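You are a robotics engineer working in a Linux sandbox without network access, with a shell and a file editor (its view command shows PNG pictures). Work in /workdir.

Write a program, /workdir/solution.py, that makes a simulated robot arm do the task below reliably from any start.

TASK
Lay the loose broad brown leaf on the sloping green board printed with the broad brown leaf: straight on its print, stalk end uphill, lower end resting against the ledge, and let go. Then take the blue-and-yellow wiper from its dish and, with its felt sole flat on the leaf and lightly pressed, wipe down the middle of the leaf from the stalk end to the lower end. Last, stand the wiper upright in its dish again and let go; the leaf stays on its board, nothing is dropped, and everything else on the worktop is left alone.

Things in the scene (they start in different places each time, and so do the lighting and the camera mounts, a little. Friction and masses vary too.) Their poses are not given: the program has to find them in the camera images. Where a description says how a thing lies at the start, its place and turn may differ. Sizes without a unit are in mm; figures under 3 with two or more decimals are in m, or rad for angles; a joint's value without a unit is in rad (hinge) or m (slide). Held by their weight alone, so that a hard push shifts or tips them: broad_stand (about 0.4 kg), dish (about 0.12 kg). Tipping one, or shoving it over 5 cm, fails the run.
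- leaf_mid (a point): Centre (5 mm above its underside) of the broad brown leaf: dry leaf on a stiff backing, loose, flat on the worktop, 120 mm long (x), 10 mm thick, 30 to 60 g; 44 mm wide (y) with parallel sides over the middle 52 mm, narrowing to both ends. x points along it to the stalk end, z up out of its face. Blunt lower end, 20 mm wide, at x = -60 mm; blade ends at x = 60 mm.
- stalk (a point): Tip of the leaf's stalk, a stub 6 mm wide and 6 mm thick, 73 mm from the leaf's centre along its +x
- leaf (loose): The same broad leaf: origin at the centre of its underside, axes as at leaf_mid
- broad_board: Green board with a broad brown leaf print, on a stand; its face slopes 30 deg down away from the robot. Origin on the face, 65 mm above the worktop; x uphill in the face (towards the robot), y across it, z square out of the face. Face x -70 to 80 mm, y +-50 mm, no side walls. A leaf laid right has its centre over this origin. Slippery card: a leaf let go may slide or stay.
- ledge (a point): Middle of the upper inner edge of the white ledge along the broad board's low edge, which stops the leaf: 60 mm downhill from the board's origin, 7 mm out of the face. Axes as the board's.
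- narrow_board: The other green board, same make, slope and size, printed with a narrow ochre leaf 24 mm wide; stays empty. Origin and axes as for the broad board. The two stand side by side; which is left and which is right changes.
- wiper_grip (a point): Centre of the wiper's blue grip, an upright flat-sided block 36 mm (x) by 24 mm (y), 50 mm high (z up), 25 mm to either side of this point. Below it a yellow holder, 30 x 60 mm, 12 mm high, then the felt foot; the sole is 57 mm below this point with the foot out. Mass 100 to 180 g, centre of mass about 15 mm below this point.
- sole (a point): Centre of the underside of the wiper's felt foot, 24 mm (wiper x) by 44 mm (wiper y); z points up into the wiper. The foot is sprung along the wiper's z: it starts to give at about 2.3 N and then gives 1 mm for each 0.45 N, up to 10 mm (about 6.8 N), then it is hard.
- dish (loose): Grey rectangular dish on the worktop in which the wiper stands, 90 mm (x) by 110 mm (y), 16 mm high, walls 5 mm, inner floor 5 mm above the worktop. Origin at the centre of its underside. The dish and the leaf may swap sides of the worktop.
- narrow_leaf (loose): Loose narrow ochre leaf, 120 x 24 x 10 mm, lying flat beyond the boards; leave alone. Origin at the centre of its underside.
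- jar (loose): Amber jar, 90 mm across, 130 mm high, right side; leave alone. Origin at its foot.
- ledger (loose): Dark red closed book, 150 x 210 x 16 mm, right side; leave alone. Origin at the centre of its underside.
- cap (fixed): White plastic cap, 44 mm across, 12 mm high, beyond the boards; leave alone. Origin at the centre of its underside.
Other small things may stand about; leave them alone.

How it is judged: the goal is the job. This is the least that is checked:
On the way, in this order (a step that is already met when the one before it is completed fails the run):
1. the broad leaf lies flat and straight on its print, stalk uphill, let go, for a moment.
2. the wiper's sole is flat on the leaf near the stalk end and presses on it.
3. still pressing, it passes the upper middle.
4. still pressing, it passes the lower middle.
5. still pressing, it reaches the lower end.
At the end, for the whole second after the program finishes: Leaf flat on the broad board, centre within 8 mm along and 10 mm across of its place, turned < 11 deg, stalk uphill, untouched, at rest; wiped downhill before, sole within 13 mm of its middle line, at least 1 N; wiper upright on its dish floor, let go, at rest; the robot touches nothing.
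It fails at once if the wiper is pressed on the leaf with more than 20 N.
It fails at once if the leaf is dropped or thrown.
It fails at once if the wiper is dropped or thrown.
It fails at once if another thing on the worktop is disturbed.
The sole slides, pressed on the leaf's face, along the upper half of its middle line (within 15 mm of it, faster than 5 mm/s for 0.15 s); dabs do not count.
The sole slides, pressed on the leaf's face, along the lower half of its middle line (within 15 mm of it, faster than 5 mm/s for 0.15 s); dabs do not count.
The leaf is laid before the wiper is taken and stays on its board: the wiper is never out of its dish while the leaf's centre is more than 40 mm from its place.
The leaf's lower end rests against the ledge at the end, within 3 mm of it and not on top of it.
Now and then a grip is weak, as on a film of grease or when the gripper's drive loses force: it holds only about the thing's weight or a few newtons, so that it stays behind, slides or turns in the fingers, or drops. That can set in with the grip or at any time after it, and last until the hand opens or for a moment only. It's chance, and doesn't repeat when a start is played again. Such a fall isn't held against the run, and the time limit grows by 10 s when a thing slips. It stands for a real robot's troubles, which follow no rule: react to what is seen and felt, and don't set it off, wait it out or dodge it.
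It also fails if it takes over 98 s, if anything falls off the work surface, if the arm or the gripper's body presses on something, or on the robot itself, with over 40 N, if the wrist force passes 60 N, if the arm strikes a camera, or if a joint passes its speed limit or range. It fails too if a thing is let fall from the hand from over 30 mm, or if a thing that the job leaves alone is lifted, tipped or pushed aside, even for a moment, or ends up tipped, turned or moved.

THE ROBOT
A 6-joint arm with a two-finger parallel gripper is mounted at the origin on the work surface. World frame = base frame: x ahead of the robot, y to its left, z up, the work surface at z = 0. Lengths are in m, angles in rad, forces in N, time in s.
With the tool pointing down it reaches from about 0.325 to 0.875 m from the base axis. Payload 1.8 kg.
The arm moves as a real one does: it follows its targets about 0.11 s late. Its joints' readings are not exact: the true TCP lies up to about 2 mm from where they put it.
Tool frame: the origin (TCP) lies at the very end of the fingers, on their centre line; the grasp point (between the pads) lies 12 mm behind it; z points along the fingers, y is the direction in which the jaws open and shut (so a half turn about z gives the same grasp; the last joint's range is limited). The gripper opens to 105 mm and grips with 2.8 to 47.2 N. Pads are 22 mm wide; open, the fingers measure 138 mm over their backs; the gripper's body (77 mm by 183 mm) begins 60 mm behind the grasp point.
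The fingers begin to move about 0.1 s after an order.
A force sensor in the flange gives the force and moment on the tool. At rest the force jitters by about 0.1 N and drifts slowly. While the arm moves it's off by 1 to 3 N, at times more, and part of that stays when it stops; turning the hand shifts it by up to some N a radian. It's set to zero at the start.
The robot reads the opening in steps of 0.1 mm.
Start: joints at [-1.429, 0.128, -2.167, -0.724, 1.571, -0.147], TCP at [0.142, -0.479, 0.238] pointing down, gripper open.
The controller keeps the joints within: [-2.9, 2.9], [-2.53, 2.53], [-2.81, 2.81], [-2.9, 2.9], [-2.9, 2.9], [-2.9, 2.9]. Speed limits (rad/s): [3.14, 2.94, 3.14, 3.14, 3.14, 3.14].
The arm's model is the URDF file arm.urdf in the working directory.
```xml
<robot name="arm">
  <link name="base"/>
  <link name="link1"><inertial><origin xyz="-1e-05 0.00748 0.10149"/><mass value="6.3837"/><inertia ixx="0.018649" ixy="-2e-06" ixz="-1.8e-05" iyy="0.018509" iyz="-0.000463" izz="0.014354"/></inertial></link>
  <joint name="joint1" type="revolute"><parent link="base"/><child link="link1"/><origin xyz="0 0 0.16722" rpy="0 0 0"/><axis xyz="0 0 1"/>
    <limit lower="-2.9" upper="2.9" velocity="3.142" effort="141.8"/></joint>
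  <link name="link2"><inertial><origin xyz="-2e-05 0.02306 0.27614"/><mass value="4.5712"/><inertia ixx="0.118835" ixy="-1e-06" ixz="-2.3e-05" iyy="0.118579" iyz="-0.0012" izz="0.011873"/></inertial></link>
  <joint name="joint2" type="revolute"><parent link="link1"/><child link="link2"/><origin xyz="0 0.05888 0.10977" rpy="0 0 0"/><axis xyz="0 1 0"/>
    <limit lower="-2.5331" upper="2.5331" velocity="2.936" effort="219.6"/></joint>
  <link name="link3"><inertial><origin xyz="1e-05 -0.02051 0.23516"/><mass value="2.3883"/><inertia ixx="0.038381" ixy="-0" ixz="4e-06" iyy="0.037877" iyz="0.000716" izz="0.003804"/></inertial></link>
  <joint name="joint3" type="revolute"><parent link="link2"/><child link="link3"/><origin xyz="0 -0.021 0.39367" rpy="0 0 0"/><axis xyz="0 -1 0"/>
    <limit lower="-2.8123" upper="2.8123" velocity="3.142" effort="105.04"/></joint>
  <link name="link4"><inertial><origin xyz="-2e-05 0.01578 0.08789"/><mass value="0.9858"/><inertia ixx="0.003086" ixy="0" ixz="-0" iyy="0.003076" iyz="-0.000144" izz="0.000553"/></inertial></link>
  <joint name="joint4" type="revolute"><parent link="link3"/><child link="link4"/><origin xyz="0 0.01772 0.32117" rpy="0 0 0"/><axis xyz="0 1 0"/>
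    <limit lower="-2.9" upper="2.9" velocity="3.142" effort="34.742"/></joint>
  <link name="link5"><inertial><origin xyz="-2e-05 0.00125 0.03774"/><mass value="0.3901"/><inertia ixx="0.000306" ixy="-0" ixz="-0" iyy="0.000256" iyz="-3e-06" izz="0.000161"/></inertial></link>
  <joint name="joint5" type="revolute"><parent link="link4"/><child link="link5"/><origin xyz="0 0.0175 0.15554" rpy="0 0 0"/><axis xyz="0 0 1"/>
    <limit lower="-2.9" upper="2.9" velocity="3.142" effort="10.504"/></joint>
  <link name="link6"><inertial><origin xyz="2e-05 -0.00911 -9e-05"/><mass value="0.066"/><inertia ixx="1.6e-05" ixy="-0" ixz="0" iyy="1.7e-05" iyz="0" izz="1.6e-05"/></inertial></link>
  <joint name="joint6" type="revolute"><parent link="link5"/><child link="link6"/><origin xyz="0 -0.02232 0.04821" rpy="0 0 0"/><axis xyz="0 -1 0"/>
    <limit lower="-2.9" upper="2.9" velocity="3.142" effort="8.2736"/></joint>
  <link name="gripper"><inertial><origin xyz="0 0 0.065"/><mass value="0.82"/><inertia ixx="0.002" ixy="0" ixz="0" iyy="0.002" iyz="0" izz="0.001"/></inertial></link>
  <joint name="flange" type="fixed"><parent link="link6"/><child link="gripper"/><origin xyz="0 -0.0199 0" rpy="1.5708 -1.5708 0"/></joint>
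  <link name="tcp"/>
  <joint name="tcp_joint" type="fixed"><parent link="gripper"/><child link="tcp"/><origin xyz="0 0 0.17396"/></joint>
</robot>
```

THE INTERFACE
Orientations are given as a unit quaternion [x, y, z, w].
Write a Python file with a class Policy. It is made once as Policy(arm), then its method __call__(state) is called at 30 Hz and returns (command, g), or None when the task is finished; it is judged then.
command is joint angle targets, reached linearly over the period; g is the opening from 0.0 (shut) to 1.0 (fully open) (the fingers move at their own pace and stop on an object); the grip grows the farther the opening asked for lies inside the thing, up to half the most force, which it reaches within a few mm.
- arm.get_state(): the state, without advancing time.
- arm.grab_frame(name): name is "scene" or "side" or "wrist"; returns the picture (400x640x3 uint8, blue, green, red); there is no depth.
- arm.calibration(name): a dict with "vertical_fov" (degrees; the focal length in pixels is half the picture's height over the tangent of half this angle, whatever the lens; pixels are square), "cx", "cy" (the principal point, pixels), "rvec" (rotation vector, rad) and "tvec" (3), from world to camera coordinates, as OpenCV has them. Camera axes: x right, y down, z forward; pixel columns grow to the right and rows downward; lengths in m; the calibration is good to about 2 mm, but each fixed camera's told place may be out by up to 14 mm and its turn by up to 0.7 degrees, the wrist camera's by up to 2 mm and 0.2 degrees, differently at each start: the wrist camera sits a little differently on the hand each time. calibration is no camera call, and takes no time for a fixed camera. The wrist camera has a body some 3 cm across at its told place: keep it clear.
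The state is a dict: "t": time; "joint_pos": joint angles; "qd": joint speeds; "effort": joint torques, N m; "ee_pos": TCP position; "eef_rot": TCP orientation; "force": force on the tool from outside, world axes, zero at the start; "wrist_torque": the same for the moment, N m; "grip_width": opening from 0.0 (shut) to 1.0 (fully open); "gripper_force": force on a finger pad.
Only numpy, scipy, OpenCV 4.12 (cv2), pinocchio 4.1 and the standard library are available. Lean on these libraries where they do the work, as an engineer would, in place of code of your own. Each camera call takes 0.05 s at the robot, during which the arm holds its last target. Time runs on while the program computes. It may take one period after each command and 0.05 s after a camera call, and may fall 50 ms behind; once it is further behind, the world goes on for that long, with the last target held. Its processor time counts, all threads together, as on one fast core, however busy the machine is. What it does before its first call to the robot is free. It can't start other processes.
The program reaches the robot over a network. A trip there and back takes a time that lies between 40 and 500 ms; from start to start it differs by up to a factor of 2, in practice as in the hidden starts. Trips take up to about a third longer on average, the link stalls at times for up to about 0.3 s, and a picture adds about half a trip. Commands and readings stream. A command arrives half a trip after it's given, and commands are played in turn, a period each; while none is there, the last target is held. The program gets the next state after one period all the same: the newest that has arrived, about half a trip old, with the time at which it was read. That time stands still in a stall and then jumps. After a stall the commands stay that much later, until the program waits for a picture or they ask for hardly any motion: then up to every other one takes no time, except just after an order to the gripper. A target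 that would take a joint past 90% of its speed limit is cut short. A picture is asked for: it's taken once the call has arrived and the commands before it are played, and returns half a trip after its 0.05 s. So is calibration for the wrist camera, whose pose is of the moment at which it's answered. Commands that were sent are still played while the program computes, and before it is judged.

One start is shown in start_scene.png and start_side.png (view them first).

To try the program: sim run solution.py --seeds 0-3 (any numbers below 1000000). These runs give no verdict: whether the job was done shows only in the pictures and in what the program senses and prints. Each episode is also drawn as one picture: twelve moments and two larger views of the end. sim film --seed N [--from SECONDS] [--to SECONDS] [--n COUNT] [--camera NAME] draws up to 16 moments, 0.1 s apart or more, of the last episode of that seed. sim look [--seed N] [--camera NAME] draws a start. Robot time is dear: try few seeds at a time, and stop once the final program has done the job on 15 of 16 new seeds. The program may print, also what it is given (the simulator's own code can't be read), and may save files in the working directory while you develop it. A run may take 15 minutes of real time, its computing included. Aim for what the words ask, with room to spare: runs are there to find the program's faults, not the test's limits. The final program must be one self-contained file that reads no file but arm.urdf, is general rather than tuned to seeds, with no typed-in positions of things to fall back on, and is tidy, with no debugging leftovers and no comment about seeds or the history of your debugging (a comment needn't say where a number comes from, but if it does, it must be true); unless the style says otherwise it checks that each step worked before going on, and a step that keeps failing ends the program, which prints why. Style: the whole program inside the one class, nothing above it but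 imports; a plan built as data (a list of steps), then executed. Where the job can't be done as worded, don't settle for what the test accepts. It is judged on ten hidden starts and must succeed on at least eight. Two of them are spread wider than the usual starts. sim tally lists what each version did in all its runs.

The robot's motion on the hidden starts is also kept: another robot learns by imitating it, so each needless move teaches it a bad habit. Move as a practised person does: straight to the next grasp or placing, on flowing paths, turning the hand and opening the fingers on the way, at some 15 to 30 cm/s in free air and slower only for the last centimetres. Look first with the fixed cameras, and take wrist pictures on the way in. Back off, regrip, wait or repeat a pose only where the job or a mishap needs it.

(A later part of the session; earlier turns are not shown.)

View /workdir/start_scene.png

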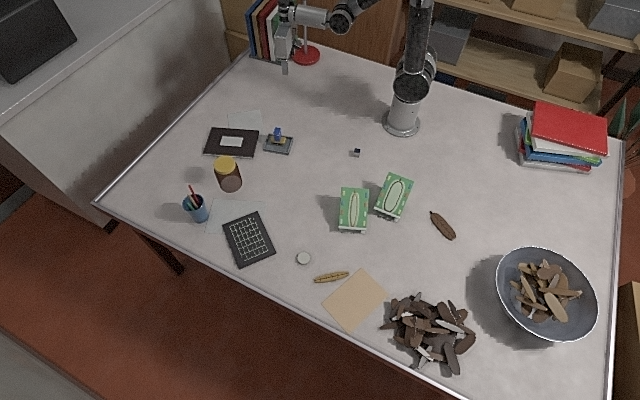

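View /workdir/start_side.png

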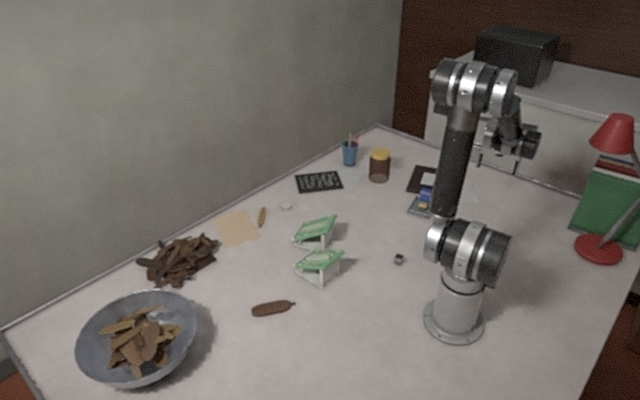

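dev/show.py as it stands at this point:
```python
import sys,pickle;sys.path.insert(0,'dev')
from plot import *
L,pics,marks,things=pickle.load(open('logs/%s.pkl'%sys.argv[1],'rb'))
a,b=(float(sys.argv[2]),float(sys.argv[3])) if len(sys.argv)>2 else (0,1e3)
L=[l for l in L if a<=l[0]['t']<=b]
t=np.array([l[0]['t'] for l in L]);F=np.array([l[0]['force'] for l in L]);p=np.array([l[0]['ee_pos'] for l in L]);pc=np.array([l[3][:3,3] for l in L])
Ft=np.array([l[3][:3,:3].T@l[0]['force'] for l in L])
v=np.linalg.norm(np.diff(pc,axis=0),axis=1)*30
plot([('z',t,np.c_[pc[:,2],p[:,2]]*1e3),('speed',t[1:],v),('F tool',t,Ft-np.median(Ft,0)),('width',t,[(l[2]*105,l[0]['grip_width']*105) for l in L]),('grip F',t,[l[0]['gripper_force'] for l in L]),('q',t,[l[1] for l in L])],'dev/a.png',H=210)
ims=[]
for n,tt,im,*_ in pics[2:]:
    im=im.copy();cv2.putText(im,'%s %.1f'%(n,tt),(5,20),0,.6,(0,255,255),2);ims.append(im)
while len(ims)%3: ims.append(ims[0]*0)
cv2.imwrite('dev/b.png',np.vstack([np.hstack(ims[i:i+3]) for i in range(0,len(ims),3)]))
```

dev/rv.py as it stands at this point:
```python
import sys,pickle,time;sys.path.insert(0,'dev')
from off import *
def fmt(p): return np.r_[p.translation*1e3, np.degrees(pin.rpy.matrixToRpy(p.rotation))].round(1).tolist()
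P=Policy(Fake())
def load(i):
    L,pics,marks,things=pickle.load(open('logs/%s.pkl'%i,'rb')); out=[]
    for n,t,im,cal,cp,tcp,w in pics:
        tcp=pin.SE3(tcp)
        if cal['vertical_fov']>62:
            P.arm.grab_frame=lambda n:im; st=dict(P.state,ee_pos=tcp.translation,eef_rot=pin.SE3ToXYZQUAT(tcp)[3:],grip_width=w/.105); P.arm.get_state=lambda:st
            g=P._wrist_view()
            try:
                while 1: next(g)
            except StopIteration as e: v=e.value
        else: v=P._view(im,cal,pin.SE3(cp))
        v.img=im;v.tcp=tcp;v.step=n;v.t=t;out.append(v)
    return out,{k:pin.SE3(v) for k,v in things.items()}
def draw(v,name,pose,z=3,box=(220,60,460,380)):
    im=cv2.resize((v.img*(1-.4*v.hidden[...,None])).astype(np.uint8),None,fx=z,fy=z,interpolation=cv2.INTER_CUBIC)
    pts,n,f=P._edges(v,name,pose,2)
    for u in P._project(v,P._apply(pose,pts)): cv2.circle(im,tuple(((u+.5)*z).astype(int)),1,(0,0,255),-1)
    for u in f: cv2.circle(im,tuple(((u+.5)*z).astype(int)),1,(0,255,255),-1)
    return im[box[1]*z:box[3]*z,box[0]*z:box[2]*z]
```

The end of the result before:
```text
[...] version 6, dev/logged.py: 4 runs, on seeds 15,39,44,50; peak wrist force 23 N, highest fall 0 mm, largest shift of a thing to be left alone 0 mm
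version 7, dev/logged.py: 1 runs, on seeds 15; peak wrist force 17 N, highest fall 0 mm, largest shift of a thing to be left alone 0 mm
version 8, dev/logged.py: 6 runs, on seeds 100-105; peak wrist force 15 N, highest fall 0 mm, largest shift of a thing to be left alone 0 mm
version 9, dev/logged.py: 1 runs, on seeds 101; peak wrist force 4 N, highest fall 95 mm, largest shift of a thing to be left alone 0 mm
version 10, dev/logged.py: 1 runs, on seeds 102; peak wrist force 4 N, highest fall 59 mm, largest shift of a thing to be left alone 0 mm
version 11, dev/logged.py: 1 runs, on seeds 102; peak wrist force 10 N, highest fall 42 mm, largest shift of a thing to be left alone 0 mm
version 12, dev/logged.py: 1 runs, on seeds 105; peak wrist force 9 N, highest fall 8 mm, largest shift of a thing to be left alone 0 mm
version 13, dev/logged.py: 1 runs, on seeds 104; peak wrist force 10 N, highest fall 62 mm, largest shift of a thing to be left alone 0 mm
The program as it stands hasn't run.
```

```bash
cd /workdir && sed -n 826,1000p solution.py; wc -l solution.py; cat dev/off.py; python dev/show.py 41548
```

View /workdir/dev/b.png

```text
                run = pixels[b] - pixels[a]
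                count = int(min(np.hypot(*run), 400) / 4)
                if count:
                    points += [corners[a] + (corners[b] - corners[a]) * (k + 0.5) / count for k in range(count)]
                    normals += [run[::-1] * (1, -1) / np.hypot(*run)] * count
        points, normals = np.reshape(points, (-1, 3)), np.reshape(normals, (-1, 2))
        if not len(points):
            return points, normals, normals
        pixels = self._project(view, self._apply(pose, points))
        offsets = np.arange(-reach - 1, reach + 1.1, 0.5)
        lines = (pixels[:, None] + offsets[:, None] * normals[:, None]).astype(np.float32)
        inside, outside = (self._draw(view, name, pose, (pixels + side * normals).T) for side in (-1.5, 1.5))
        hidden = cv2.remap(view.hidden, lines, None, cv2.INTER_NEAREST, borderValue=1).any(axis=1)
        usable = (abs(inside - outside) > 0.5) & ~hidden
        profile = cv2.remap(view.opponent, lines, None, cv2.INTER_CUBIC)
        strength = np.linalg.norm(profile[:, 2:] - profile[:, :-2], axis=2)
        peak = 1 + (strength * np.exp(-0.5 * (offsets[1:-1] / reach) ** 2))[:, 1:-1].argmax(axis=1)
        before, at, after = (strength[np.arange(len(peak)), peak + k] for k in (-1, 0, 1))
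        shift = offsets[peak + 1] + 0.25 * np.clip((after - before) / np.maximum(2 * at - before - after, 1e-3), -1, 1)
        shift[at < 5] = 4 * reach
        return points[usable], normals[usable], (pixels + shift[:, None] * normals)[usable]

    def _snap(self, views, name, pose, free=PLANAR, axes=None):
        """Move a nearly right pose until its outline lies on the edges in the views: (share that does, pose)."""
        def misses(steps):
            return np.concatenate([((self._project(view, self._apply(moved(steps), points), float) - found) * normals).sum(axis=1)
                                   for view, (points, normals, found) in edges])

        for reach in (6, 3, 2):
            edges = [(view, self._edges(view, name, pose, reach)) for view in views]
            moved = self._mover(pose, free, axes)
            steps = optimize.least_squares(lambda x: np.r_[misses(x), 0.1 * x], np.zeros(len(free)),
                                           loss="cauchy", f_scale=reach / 4, ftol=1e-3).x
            pose, errors = moved(steps), misses(steps)
        return np.sum(abs(errors) < 1.2) / max(len(errors), 20), pose

    @staticmethod
    def _grid(centre, radius, cell, height):
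        span = np.arange(-radius, radius, cell)
        return np.stack(np.broadcast_arrays(centre[0] + span[:, None], centre[1] + span, height), axis=-1)

    def _blobs(self, view, name, height, centre, radius):
        """Points at a height, within the arm's reach, where the thing's colour peaks; strongest first."""
        model = self.models[name]
        grid = self._grid(centre, radius, model.blob / 4, height)
        colour = np.maximum(view.colours[model.colour], 0) * (view.hidden == 0)
        plan = cv2.remap(colour, self._project(view, grid), None, cv2.INTER_LINEAR)
        blob = cv2.GaussianBlur(plan, (0, 0), 4) - cv2.GaussianBlur(plan, (0, 0), 8)
        reach = np.hypot(grid[..., 0], grid[..., 1])
        peak = (blob == ndimage.maximum_filter(blob, 5)) & (blob > 0.003) & (abs(reach - 0.6) < 0.33) & (grid[..., 0] > 0.1)
        return grid[peak][np.argsort(-blob[peak])]

    def _search(self, view, name, attitudes, centre=(0.4, 0), radius=0.75, blobs=10, keep=2, axes=None):
        """Try attitudes of one height at every blob and fit the best: [(score, pose)], best first."""
        middle = self.models[name].centre
        found = []
        for blob in self._blobs(view, name, attitudes[0].act(middle)[2], centre, radius)[:blobs]:
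            poses = [pin.SE3(attitude.rotation, blob - attitude.rotation @ middle) for attitude in attitudes]
            found.append(max(((self._score(view, name, pose), pose) for pose in poses), key=lambda match: match[0]))
        found.sort(key=lambda match: -match[0])
        return sorted((self._fit([view], name, pose, axes=axes) for _, pose in found[:keep]), key=lambda match: -match[0])

    def _locate(self, views, name, rests, slopes=()):
        """Find a thing in one of its resting attitudes, or on a slope; the first view to see it well counts."""
        turns = [self._pose(yaw=yaw) for yaw in np.arange(8) * np.pi / 8]
        found = []
        for view in views:
            for rest in rests:
                found += self._search(view, name, [turn * rest for turn in turns], blobs=8)
            for slope in slopes:
                poses = [slope * self._pose(x, y) * turn for x in (-0.025, 0.01) for y in (-0.025, 0, 0.025) for turn in turns]
                found.append(self._fit([view], name, max(poses, key=lambda pose: self._score(view, name, pose)), axes=slope.rotation))
        score, best = max(found, key=lambda match: match[0], default=(0, None))
        self._check(score > 0.78, f"the {name} is not to be seen")
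        if len(rests) + len(slopes) > 1:
            return best
        return next(pose for other, pose in found
                    if other > score - 0.1 and np.linalg.norm(pose.translation - best.translation) < 0.06)

    def _locate_boards(self, view):
        """Find the two boards, and tell them apart by the width of their prints."""
        attitudes = [self._pose(z=self.BOARD_HEIGHT, pitch=-self.SLOPE, yaw=np.pi + turn) for turn in np.linspace(-0.6, 0.6, 5)]
        boards = []
        for _ in range(2):
            found = self._search(view, "narrow", attitudes, blobs=4)
            self._check(found and found[0][0] > 0.6, "the two boards are not to be seen")
            boards.append({name: self._fit([view], name, found[0][1]) for name in ("broad", "narrow")})
            view = self._without(view, "narrow", found[0][1])
        boards.sort(key=lambda fits: fits["narrow"][0] - fits["broad"][0])
        self.things.update(broad=boards[0]["broad"][1], narrow=boards[1]["narrow"][1])

    def _locate_tall_things(self, view):
        """Find what else stands high enough to meet the hand's body: the jar by its lid, a bowl by its rim."""
        found = self._search(view, "jar", [self._pose()], blobs=4)
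        if found and found[0][0] > 0.6:
            self.things["jar"] = found[0][1]
        cell, (radius, _, height) = 0.004, self.models["bowl"].corners[0]
        grid = self._grid((0.9, 0), 0.9, cell, height)
        plan = cv2.remap(view.image[..., 1], self._project(view, grid), None, cv2.INTER_LINEAR)
        circles = cv2.HoughCircles(plan, cv2.HOUGH_GRADIENT, 1.5, radius / cell, param1=60, param2=20,
                                   minRadius=int(0.94 * radius / cell), maxRadius=int(1.08 * radius / cell))
        for column, row, _ in [] if circles is None else circles[0, :3]:
            share, pose = self._snap([view], "bowl", self._pose(*grid[int(row), int(column), :2]), (0, 1))
            if share > 0.6:
                self.things["bowl"] = pose
                break

    def _refind(self, view, name, rough, axes=None):
        """Find a thing near a rough pose, shifted in and turned about the z of the axes."""
        up = np.array([0, 0, 1.0]) if axes is None else axes[:, 2]
        attitudes = [pin.SE3(pin.exp3(up * turn) @ rough.rotation, rough.translation) for turn in np.arange(-4, 4) * np.pi / 8]
        found = self._search(view, name, attitudes, rough.translation, 0.12, blobs=2, keep=1, axes=axes)
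        score, pose = max(found + [self._fit([view], name, rough, axes=axes)], key=lambda match: match[0])
        self._check(score > 0.7, f"the {name} is not where it was seen")
        return pose

    def _pinpoint(self, view, name, pose, axes=None):
        """Exact pose from the edges in a wrist view; a thing that has fallen may lie at any height and slant."""
        if self.earlier_views is None:
            return self._snap([view], name, pose, axes=axes)[1]
        views = [view] + self.earlier_views
        share, level = self._snap(views, name, pose, axes=axes)
        better, askew = self._snap(views, name, self._fit(views, name, pose, self.FREE)[1], self.FREE)
        return askew if better > share + 0.1 else level

    def _stalk_forward(self, views, leaf):
        """The leaf's pose or its half turn, whichever puts the stalk where the views show it."""
        options = [leaf, leaf * self._pose(yaw=np.pi)]
        fits = [[self._fit([view], "leaf", pose, axes=pose.rotation) for pose in options] for view in views]
        quality = [max(score for score, _ in pair) for pair in fits]
        trusted = [k for k in range(len(views)) if quality[k] >= min(0.85, max(quality))]
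        votes = np.sum([[score + self._score(views[k], "leaf", pose, 2500, "dark") for score, pose in fits[k]]
                        for k in trusted], axis=0)
        return fits[trusted[0]][votes.argmax()][1]

    def _correct_survey(self):
        """Shift what the scene camera found by that camera's error, as measured on the leaf."""
        leaf = self.things["leaf"]
        found = self._search(self.scene, "leaf", [leaf], leaf.translation, 0.12, blobs=2, keep=1)
        if found and found[0][0] > 0.8:
            error = self._pose(*(leaf.translation - found[0][1].translation))
            self.things.update({name: error * pose for name, pose in self.things.items() if name != "leaf"})
967 solution.py
import sys,pickle,time,glob;sys.path.insert(0,'/workdir')
from solution import *
class Fake:
    def __init__(s):
        s.d=pickle.load(open('data/p0_0_71526.pkl','rb')); s.cal=pickle.load(open('looks/cal.pkl','rb')); s.seed=0
    def get_state(s): return s.d['st']
    def calibration(s,n): return s.d[n][1] if n=='wrist' else s.cal[n,s.seed]
    def grab_frame(s,n): return cv2.imread(f'looks/{n}_{s.seed}.png')
def f(p): return '(%4.0f,%4.0f,%4.0f)'%(*(p.translation[:2]*1e3),np.degrees(np.arctan2(p.rotation[1,0],p.rotation[0,0])))
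if __name__=='__main__':
  A=Fake();tiles=[]
  for s in range(60):
    A.seed=s;P=Policy(A);t=time.process_time()
    try: list(P._survey())
    except P.Failure as e: print(s,e);continue
    print(s,'%.2f'%(time.process_time()-t),' '.join(k+f(p) for k,p in P.things.items()),'q6 %.2f'%P._joints_for(P.things['leaf']*P.flip)[5])
    X=P._apply(P.things['leaf'],np.stack(np.broadcast_arrays(np.arange(.09,-.09,-.001)[:,None],np.arange(-.045,.045,.001),.01),-1))
    a=cv2.remap(A.grab_frame('scene'),P._project(P.scene,X),None,cv2.INTER_CUBIC)
    X=P._apply(P.things['broad'],np.stack(np.broadcast_arrays(np.arange(.09,-.09,-.001)[:,None],np.arange(-.06,.06,.001),.0),-1))
    a=np.hstack([a,cv2.remap(A.grab_frame('scene'),P._project(P.scene,X),None,cv2.INTER_CUBIC)])
    cv2.putText(a,str(s),(0,15),0,.5,(0,255,255));tiles.append(a)
  while len(tiles)%10: tiles.append(tiles[0]*0)
  cv2.imwrite('dev/a.png',np.vstack([np.hstack(tiles[i:i+10]) for i in range(0,len(tiles),10)]))
```

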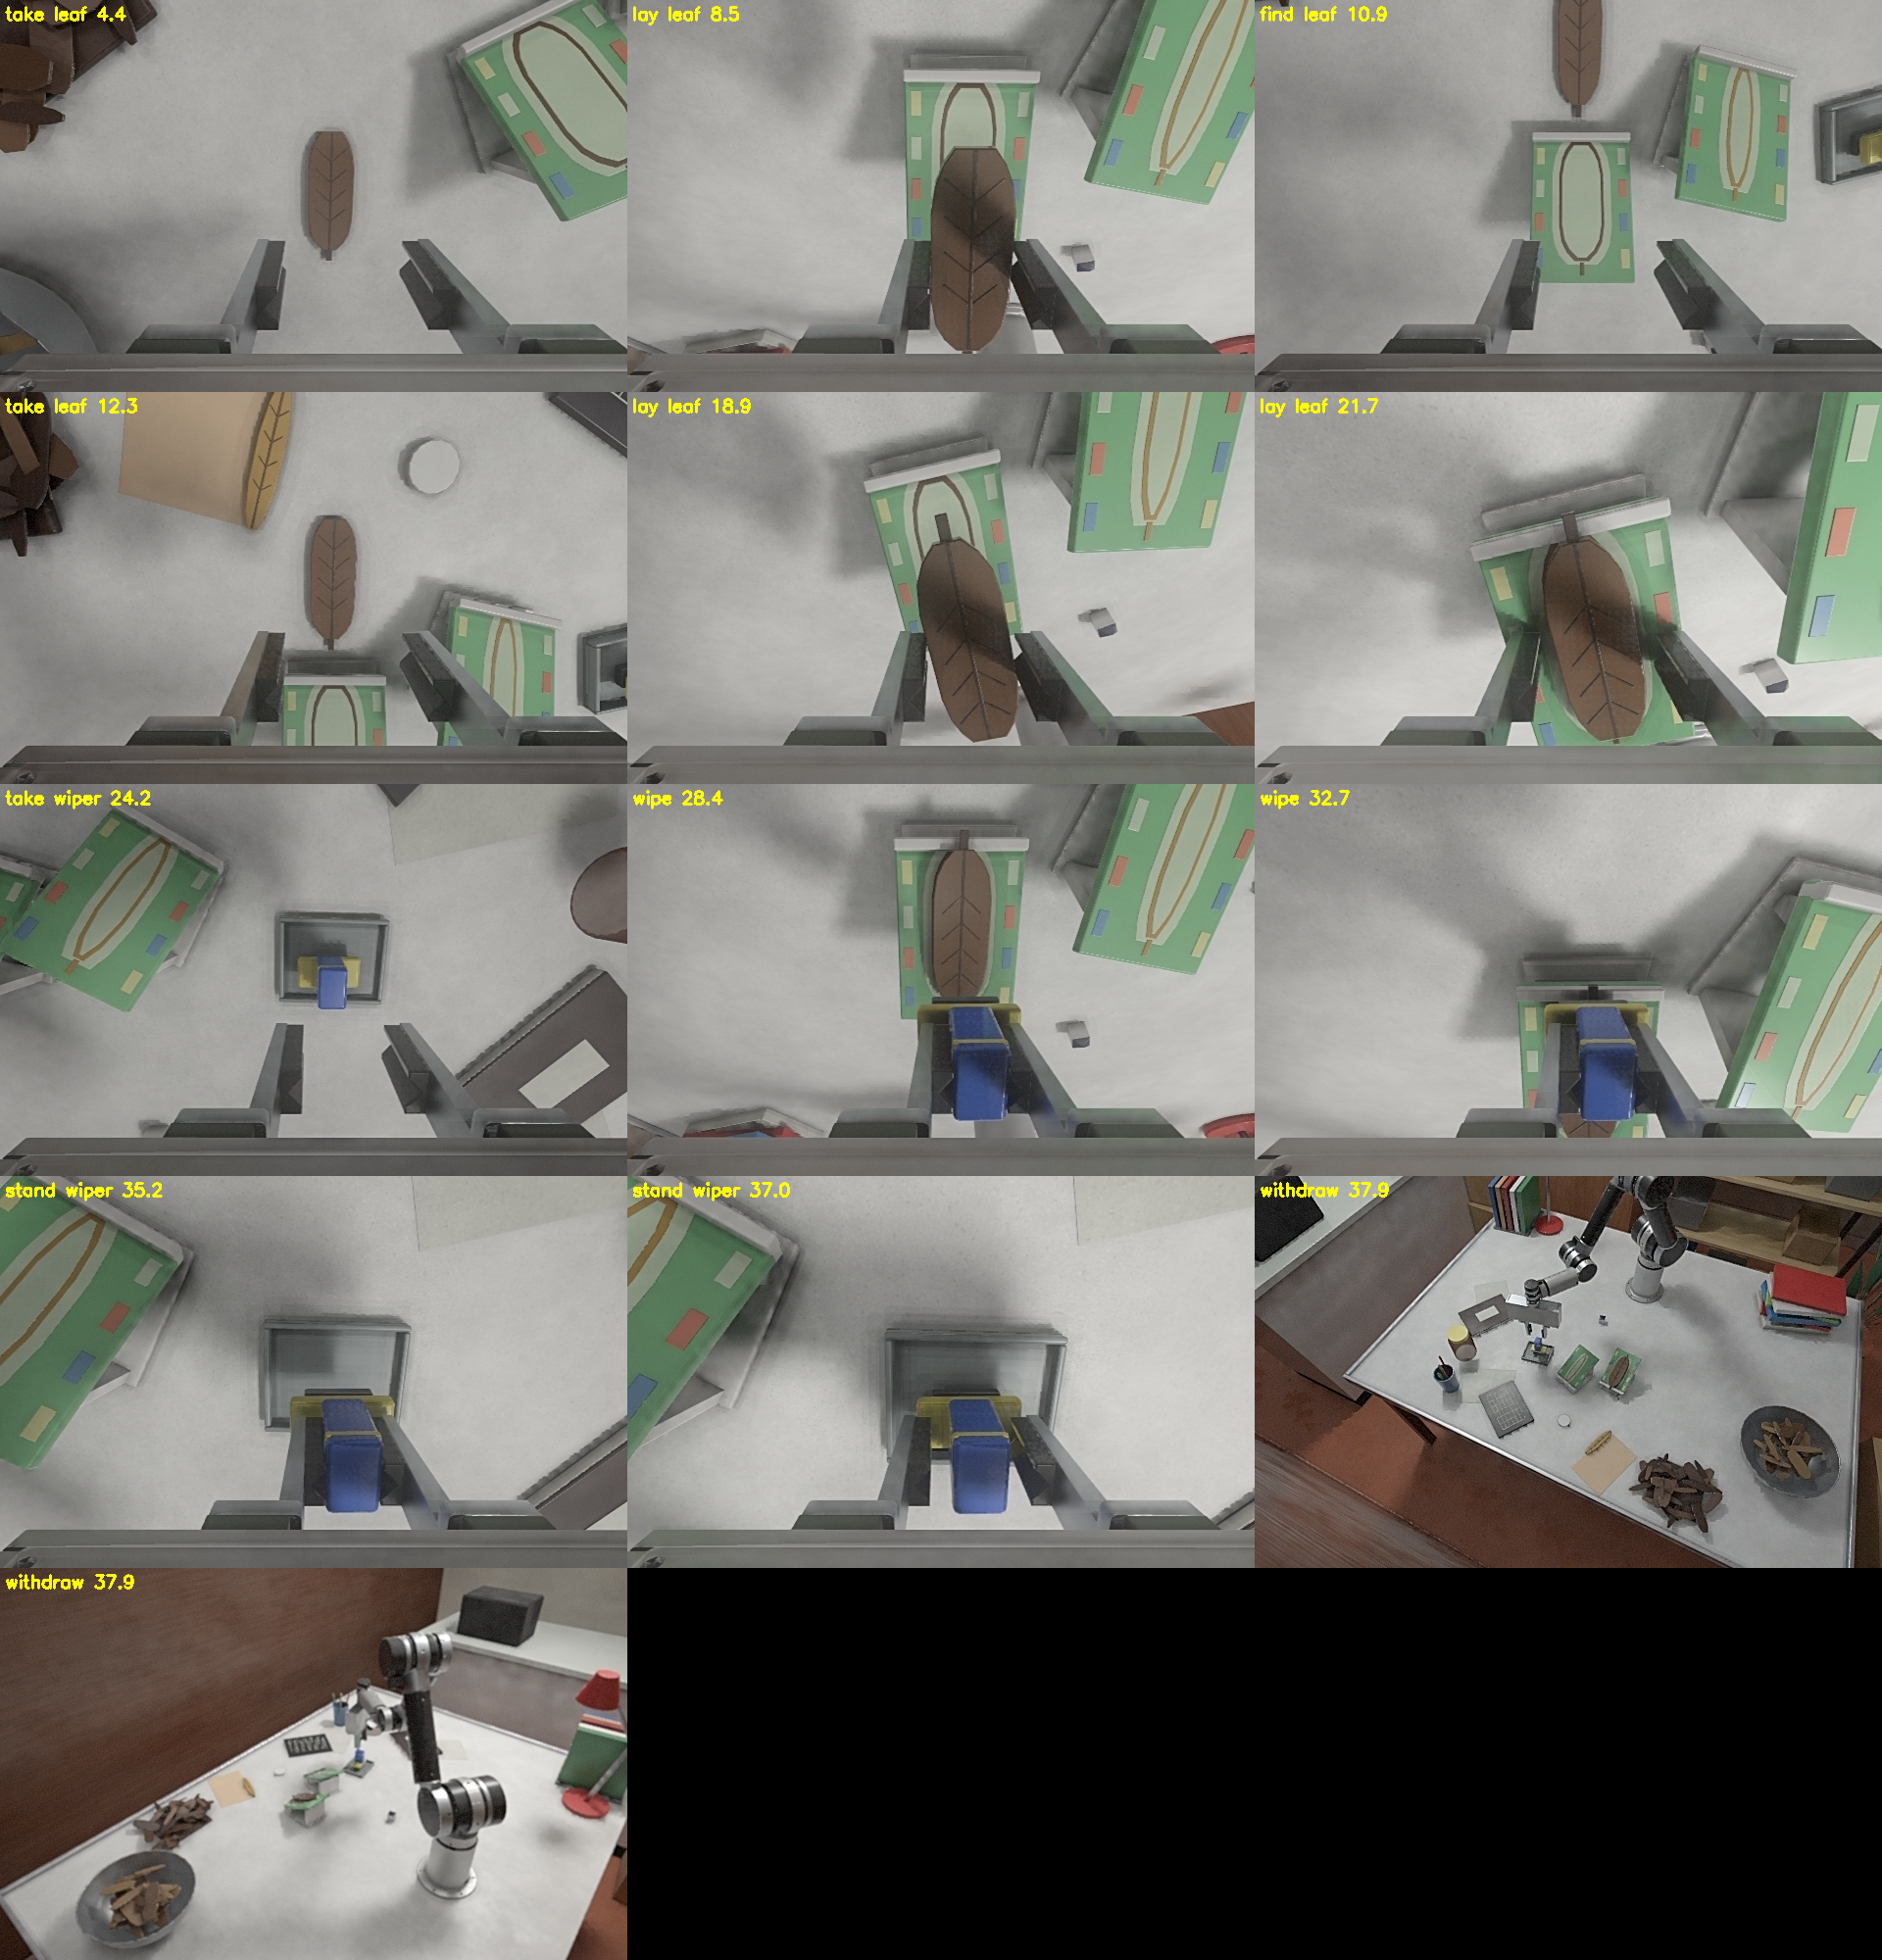

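```bash
cd /workdir && cat > dev/stalk.py <<'E'
import sys;sys.path.insert(0,'dev')
from rv import *
import glob,os
for fn in sorted(glob.glob('logs/*.pkl'),key=os.path.getmtime):
    i=os.path.basename(fn)[:-4]
    try: V,T=load(i)
    except Exception as e: print(i,'skip',e); continue
    for v in V:
        if v.focal>340 and v.step!='survey' and 0: continue
        if v.step=='take leaf':
            c=v.tcp.translation
            r=P._search(v,'leaf',[P._pose(yaw=y) for y in np.arange(8)*np.pi/8],c,0.12,blobs=2,keep=1)
            if not r: continue
            l=r[0][1]
            if l.rotation[:,0]@v.tcp.rotation[:,0]>0: l=l*P._pose(yaw=np.pi)
            o=[]
            for p in (l,l*P._pose(yaw=np.pi)):
                s,q=P._fit([v],'leaf',p,axes=p.rotation); o.append('%.3f %.3f %.2f'%(s,P._score(v,'leaf',q,2500,'dark'),P._snap([v],'leaf',q)[0]))
            print(i,v.step,'%.1f'%v.t,' | '.join(o))
        elif v.step in('lay leaf','wipe') and 'broad' in T:
            b=T['broad'];o=[]
            if v.step=='wipe': v=P._without(v,'wiper',v.tcp*P._pose(z=.037)*P.flip)
            for p in (b,b*P._pose(yaw=np.pi)):
                s,q=P._fit([v],'leaf',p,axes=b.rotation); o.append('%.3f %.3f %.2f'%(s,P._score(v,'leaf',q,2500,'dark'),P._snap([v],'leaf',q,axes=b.rotation)[0]))
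            d=(b.inverse()*v.tcp).translation*1e3
            if (v.step=='lay leaf' and d[2]<30) or (v.step=='wipe' and d[0]>0): print(i,'   ',v.step,'%.1f'%v.t,' | '.join(o))
E
python dev/stalk.py
```

```text
67126 take leaf 3.0 0.975 0.930 1.00 | 0.963 0.908 0.80
67126     lay leaf 10.6 0.956 0.540 0.83 | 0.941 0.488 0.68
67126     wipe 17.9 0.940 0.740 0.68 | 0.944 0.688 0.63
85372 take leaf 5.0 0.968 0.914 0.98 | 0.953 0.907 0.84
85372 take leaf 10.8 0.973 0.923 1.00 | 0.955 0.915 0.88
85372     lay leaf 19.5 0.975 0.710 0.72 | 0.943 0.700 0.63
85372     wipe 25.7 0.932 0.879 0.68 | 0.920 0.880 0.58
79881 take leaf 3.4 0.879 0.878 0.97 | 0.874 0.877 0.85
79881     lay leaf 11.9 0.962 0.766 0.96 | 0.939 0.731 0.76
79881     wipe 19.7 0.942 0.780 1.00 | 0.934 0.777 0.83
57404 take leaf 3.3 0.979 0.743 0.99 | 0.960 0.730 0.80
57404     lay leaf 12.5 0.965 0.581 0.80 | 0.945 0.553 0.66
57404     wipe 18.5 0.973 0.856 0.92 | 0.962 0.846 0.82
53068 take leaf 5.2 0.982 0.887 1.00 | 0.967 0.864 0.85
53068     lay leaf 12.3 0.959 0.530 0.91 | 0.938 0.480 0.75
53068     wipe 19.1 0.963 0.606 0.86 | 0.937 0.566 0.77
98066 take leaf 3.0 0.947 0.808 0.92 | 0.932 0.780 0.80
98066     lay leaf 13.1 0.965 0.677 0.80 | 0.954 0.646 0.57
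98066     wipe 19.0 0.967 0.816 0.90 | 0.956 0.802 0.78
98066     wipe 29.8 0.971 0.832 0.97 | 0.960 0.815 0.80
98066     wipe 41.3 0.971 0.830 0.89 | 0.958 0.823 0.78
98066     wipe 52.1 0.969 0.845 0.91 | 0.955 0.829 0.79
97995 take leaf 3.0 0.943 0.800 0.89 | 0.932 0.785 0.77
97995     lay leaf 13.2 0.961 0.700 0.91 | 0.950 0.657 0.84
97995     wipe 19.1 0.967 0.841 0.91 | 0.954 0.822 0.79
29834 take leaf 5.1 0.978 0.875 1.00 | 0.963 0.850 0.88
29834     lay leaf 13.6 0.964 0.578 0.98 | 0.943 0.534 0.78
29834     wipe 19.4 0.967 0.563 0.76 | 0.947 0.524 0.72
30876 take leaf 4.8 0.978 0.914 0.96 | 0.966 0.881 0.82
30876     lay leaf 12.7 0.958 0.603 0.75 | 0.927 0.531 0.72
30876     wipe 19.3 0.952 0.782 0.83 | 0.935 0.704 0.61
17352 take leaf 2.4 0.985 0.985 0.98 | 0.969 0.959 0.82
17352 take leaf 10.2 0.984 0.892 0.98 | 0.965 0.883 0.84
17352     lay leaf 16.9 0.961 0.533 0.88 | 0.939 0.468 0.79
17352     wipe 25.2 0.967 0.776 0.89 | 0.959 0.705 0.84
74393 take leaf 2.5 0.982 0.981 1.00 | 0.964 0.953 0.82
74393     lay leaf 10.7 0.947 0.672 1.00 | 0.936 0.628 0.84
74393     wipe 37.0 0.876 0.754 0.96 | 0.878 0.742 0.86
74393 take leaf 44.3 0.633 0.501 0.59 | 0.672 0.466 0.57
74393     lay leaf 51.0 0.953 0.678 0.94 | 0.937 0.636 0.79
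74393     wipe 56.9 0.968 0.777 0.96 | 0.959 0.761 0.85
98873 take leaf 2.8 0.976 0.906 0.98 | 0.962 0.899 0.85
98873     lay leaf 11.6 0.958 0.699 0.99 | 0.940 0.703 0.80
98873     wipe 23.2 0.925 0.777 1.00 | 0.918 0.772 0.85
41548 take leaf 4.4 0.975 0.923 0.97 | 0.962 0.898 0.85
41548 take leaf 12.3 0.976 0.833 1.00 | 0.958 0.876 0.85
41548     lay leaf 21.7 0.953 0.653 0.80 | 0.952 0.652 0.86
41548     wipe 28.4 0.947 0.717 0.92 | 0.956 0.687 0.98
```

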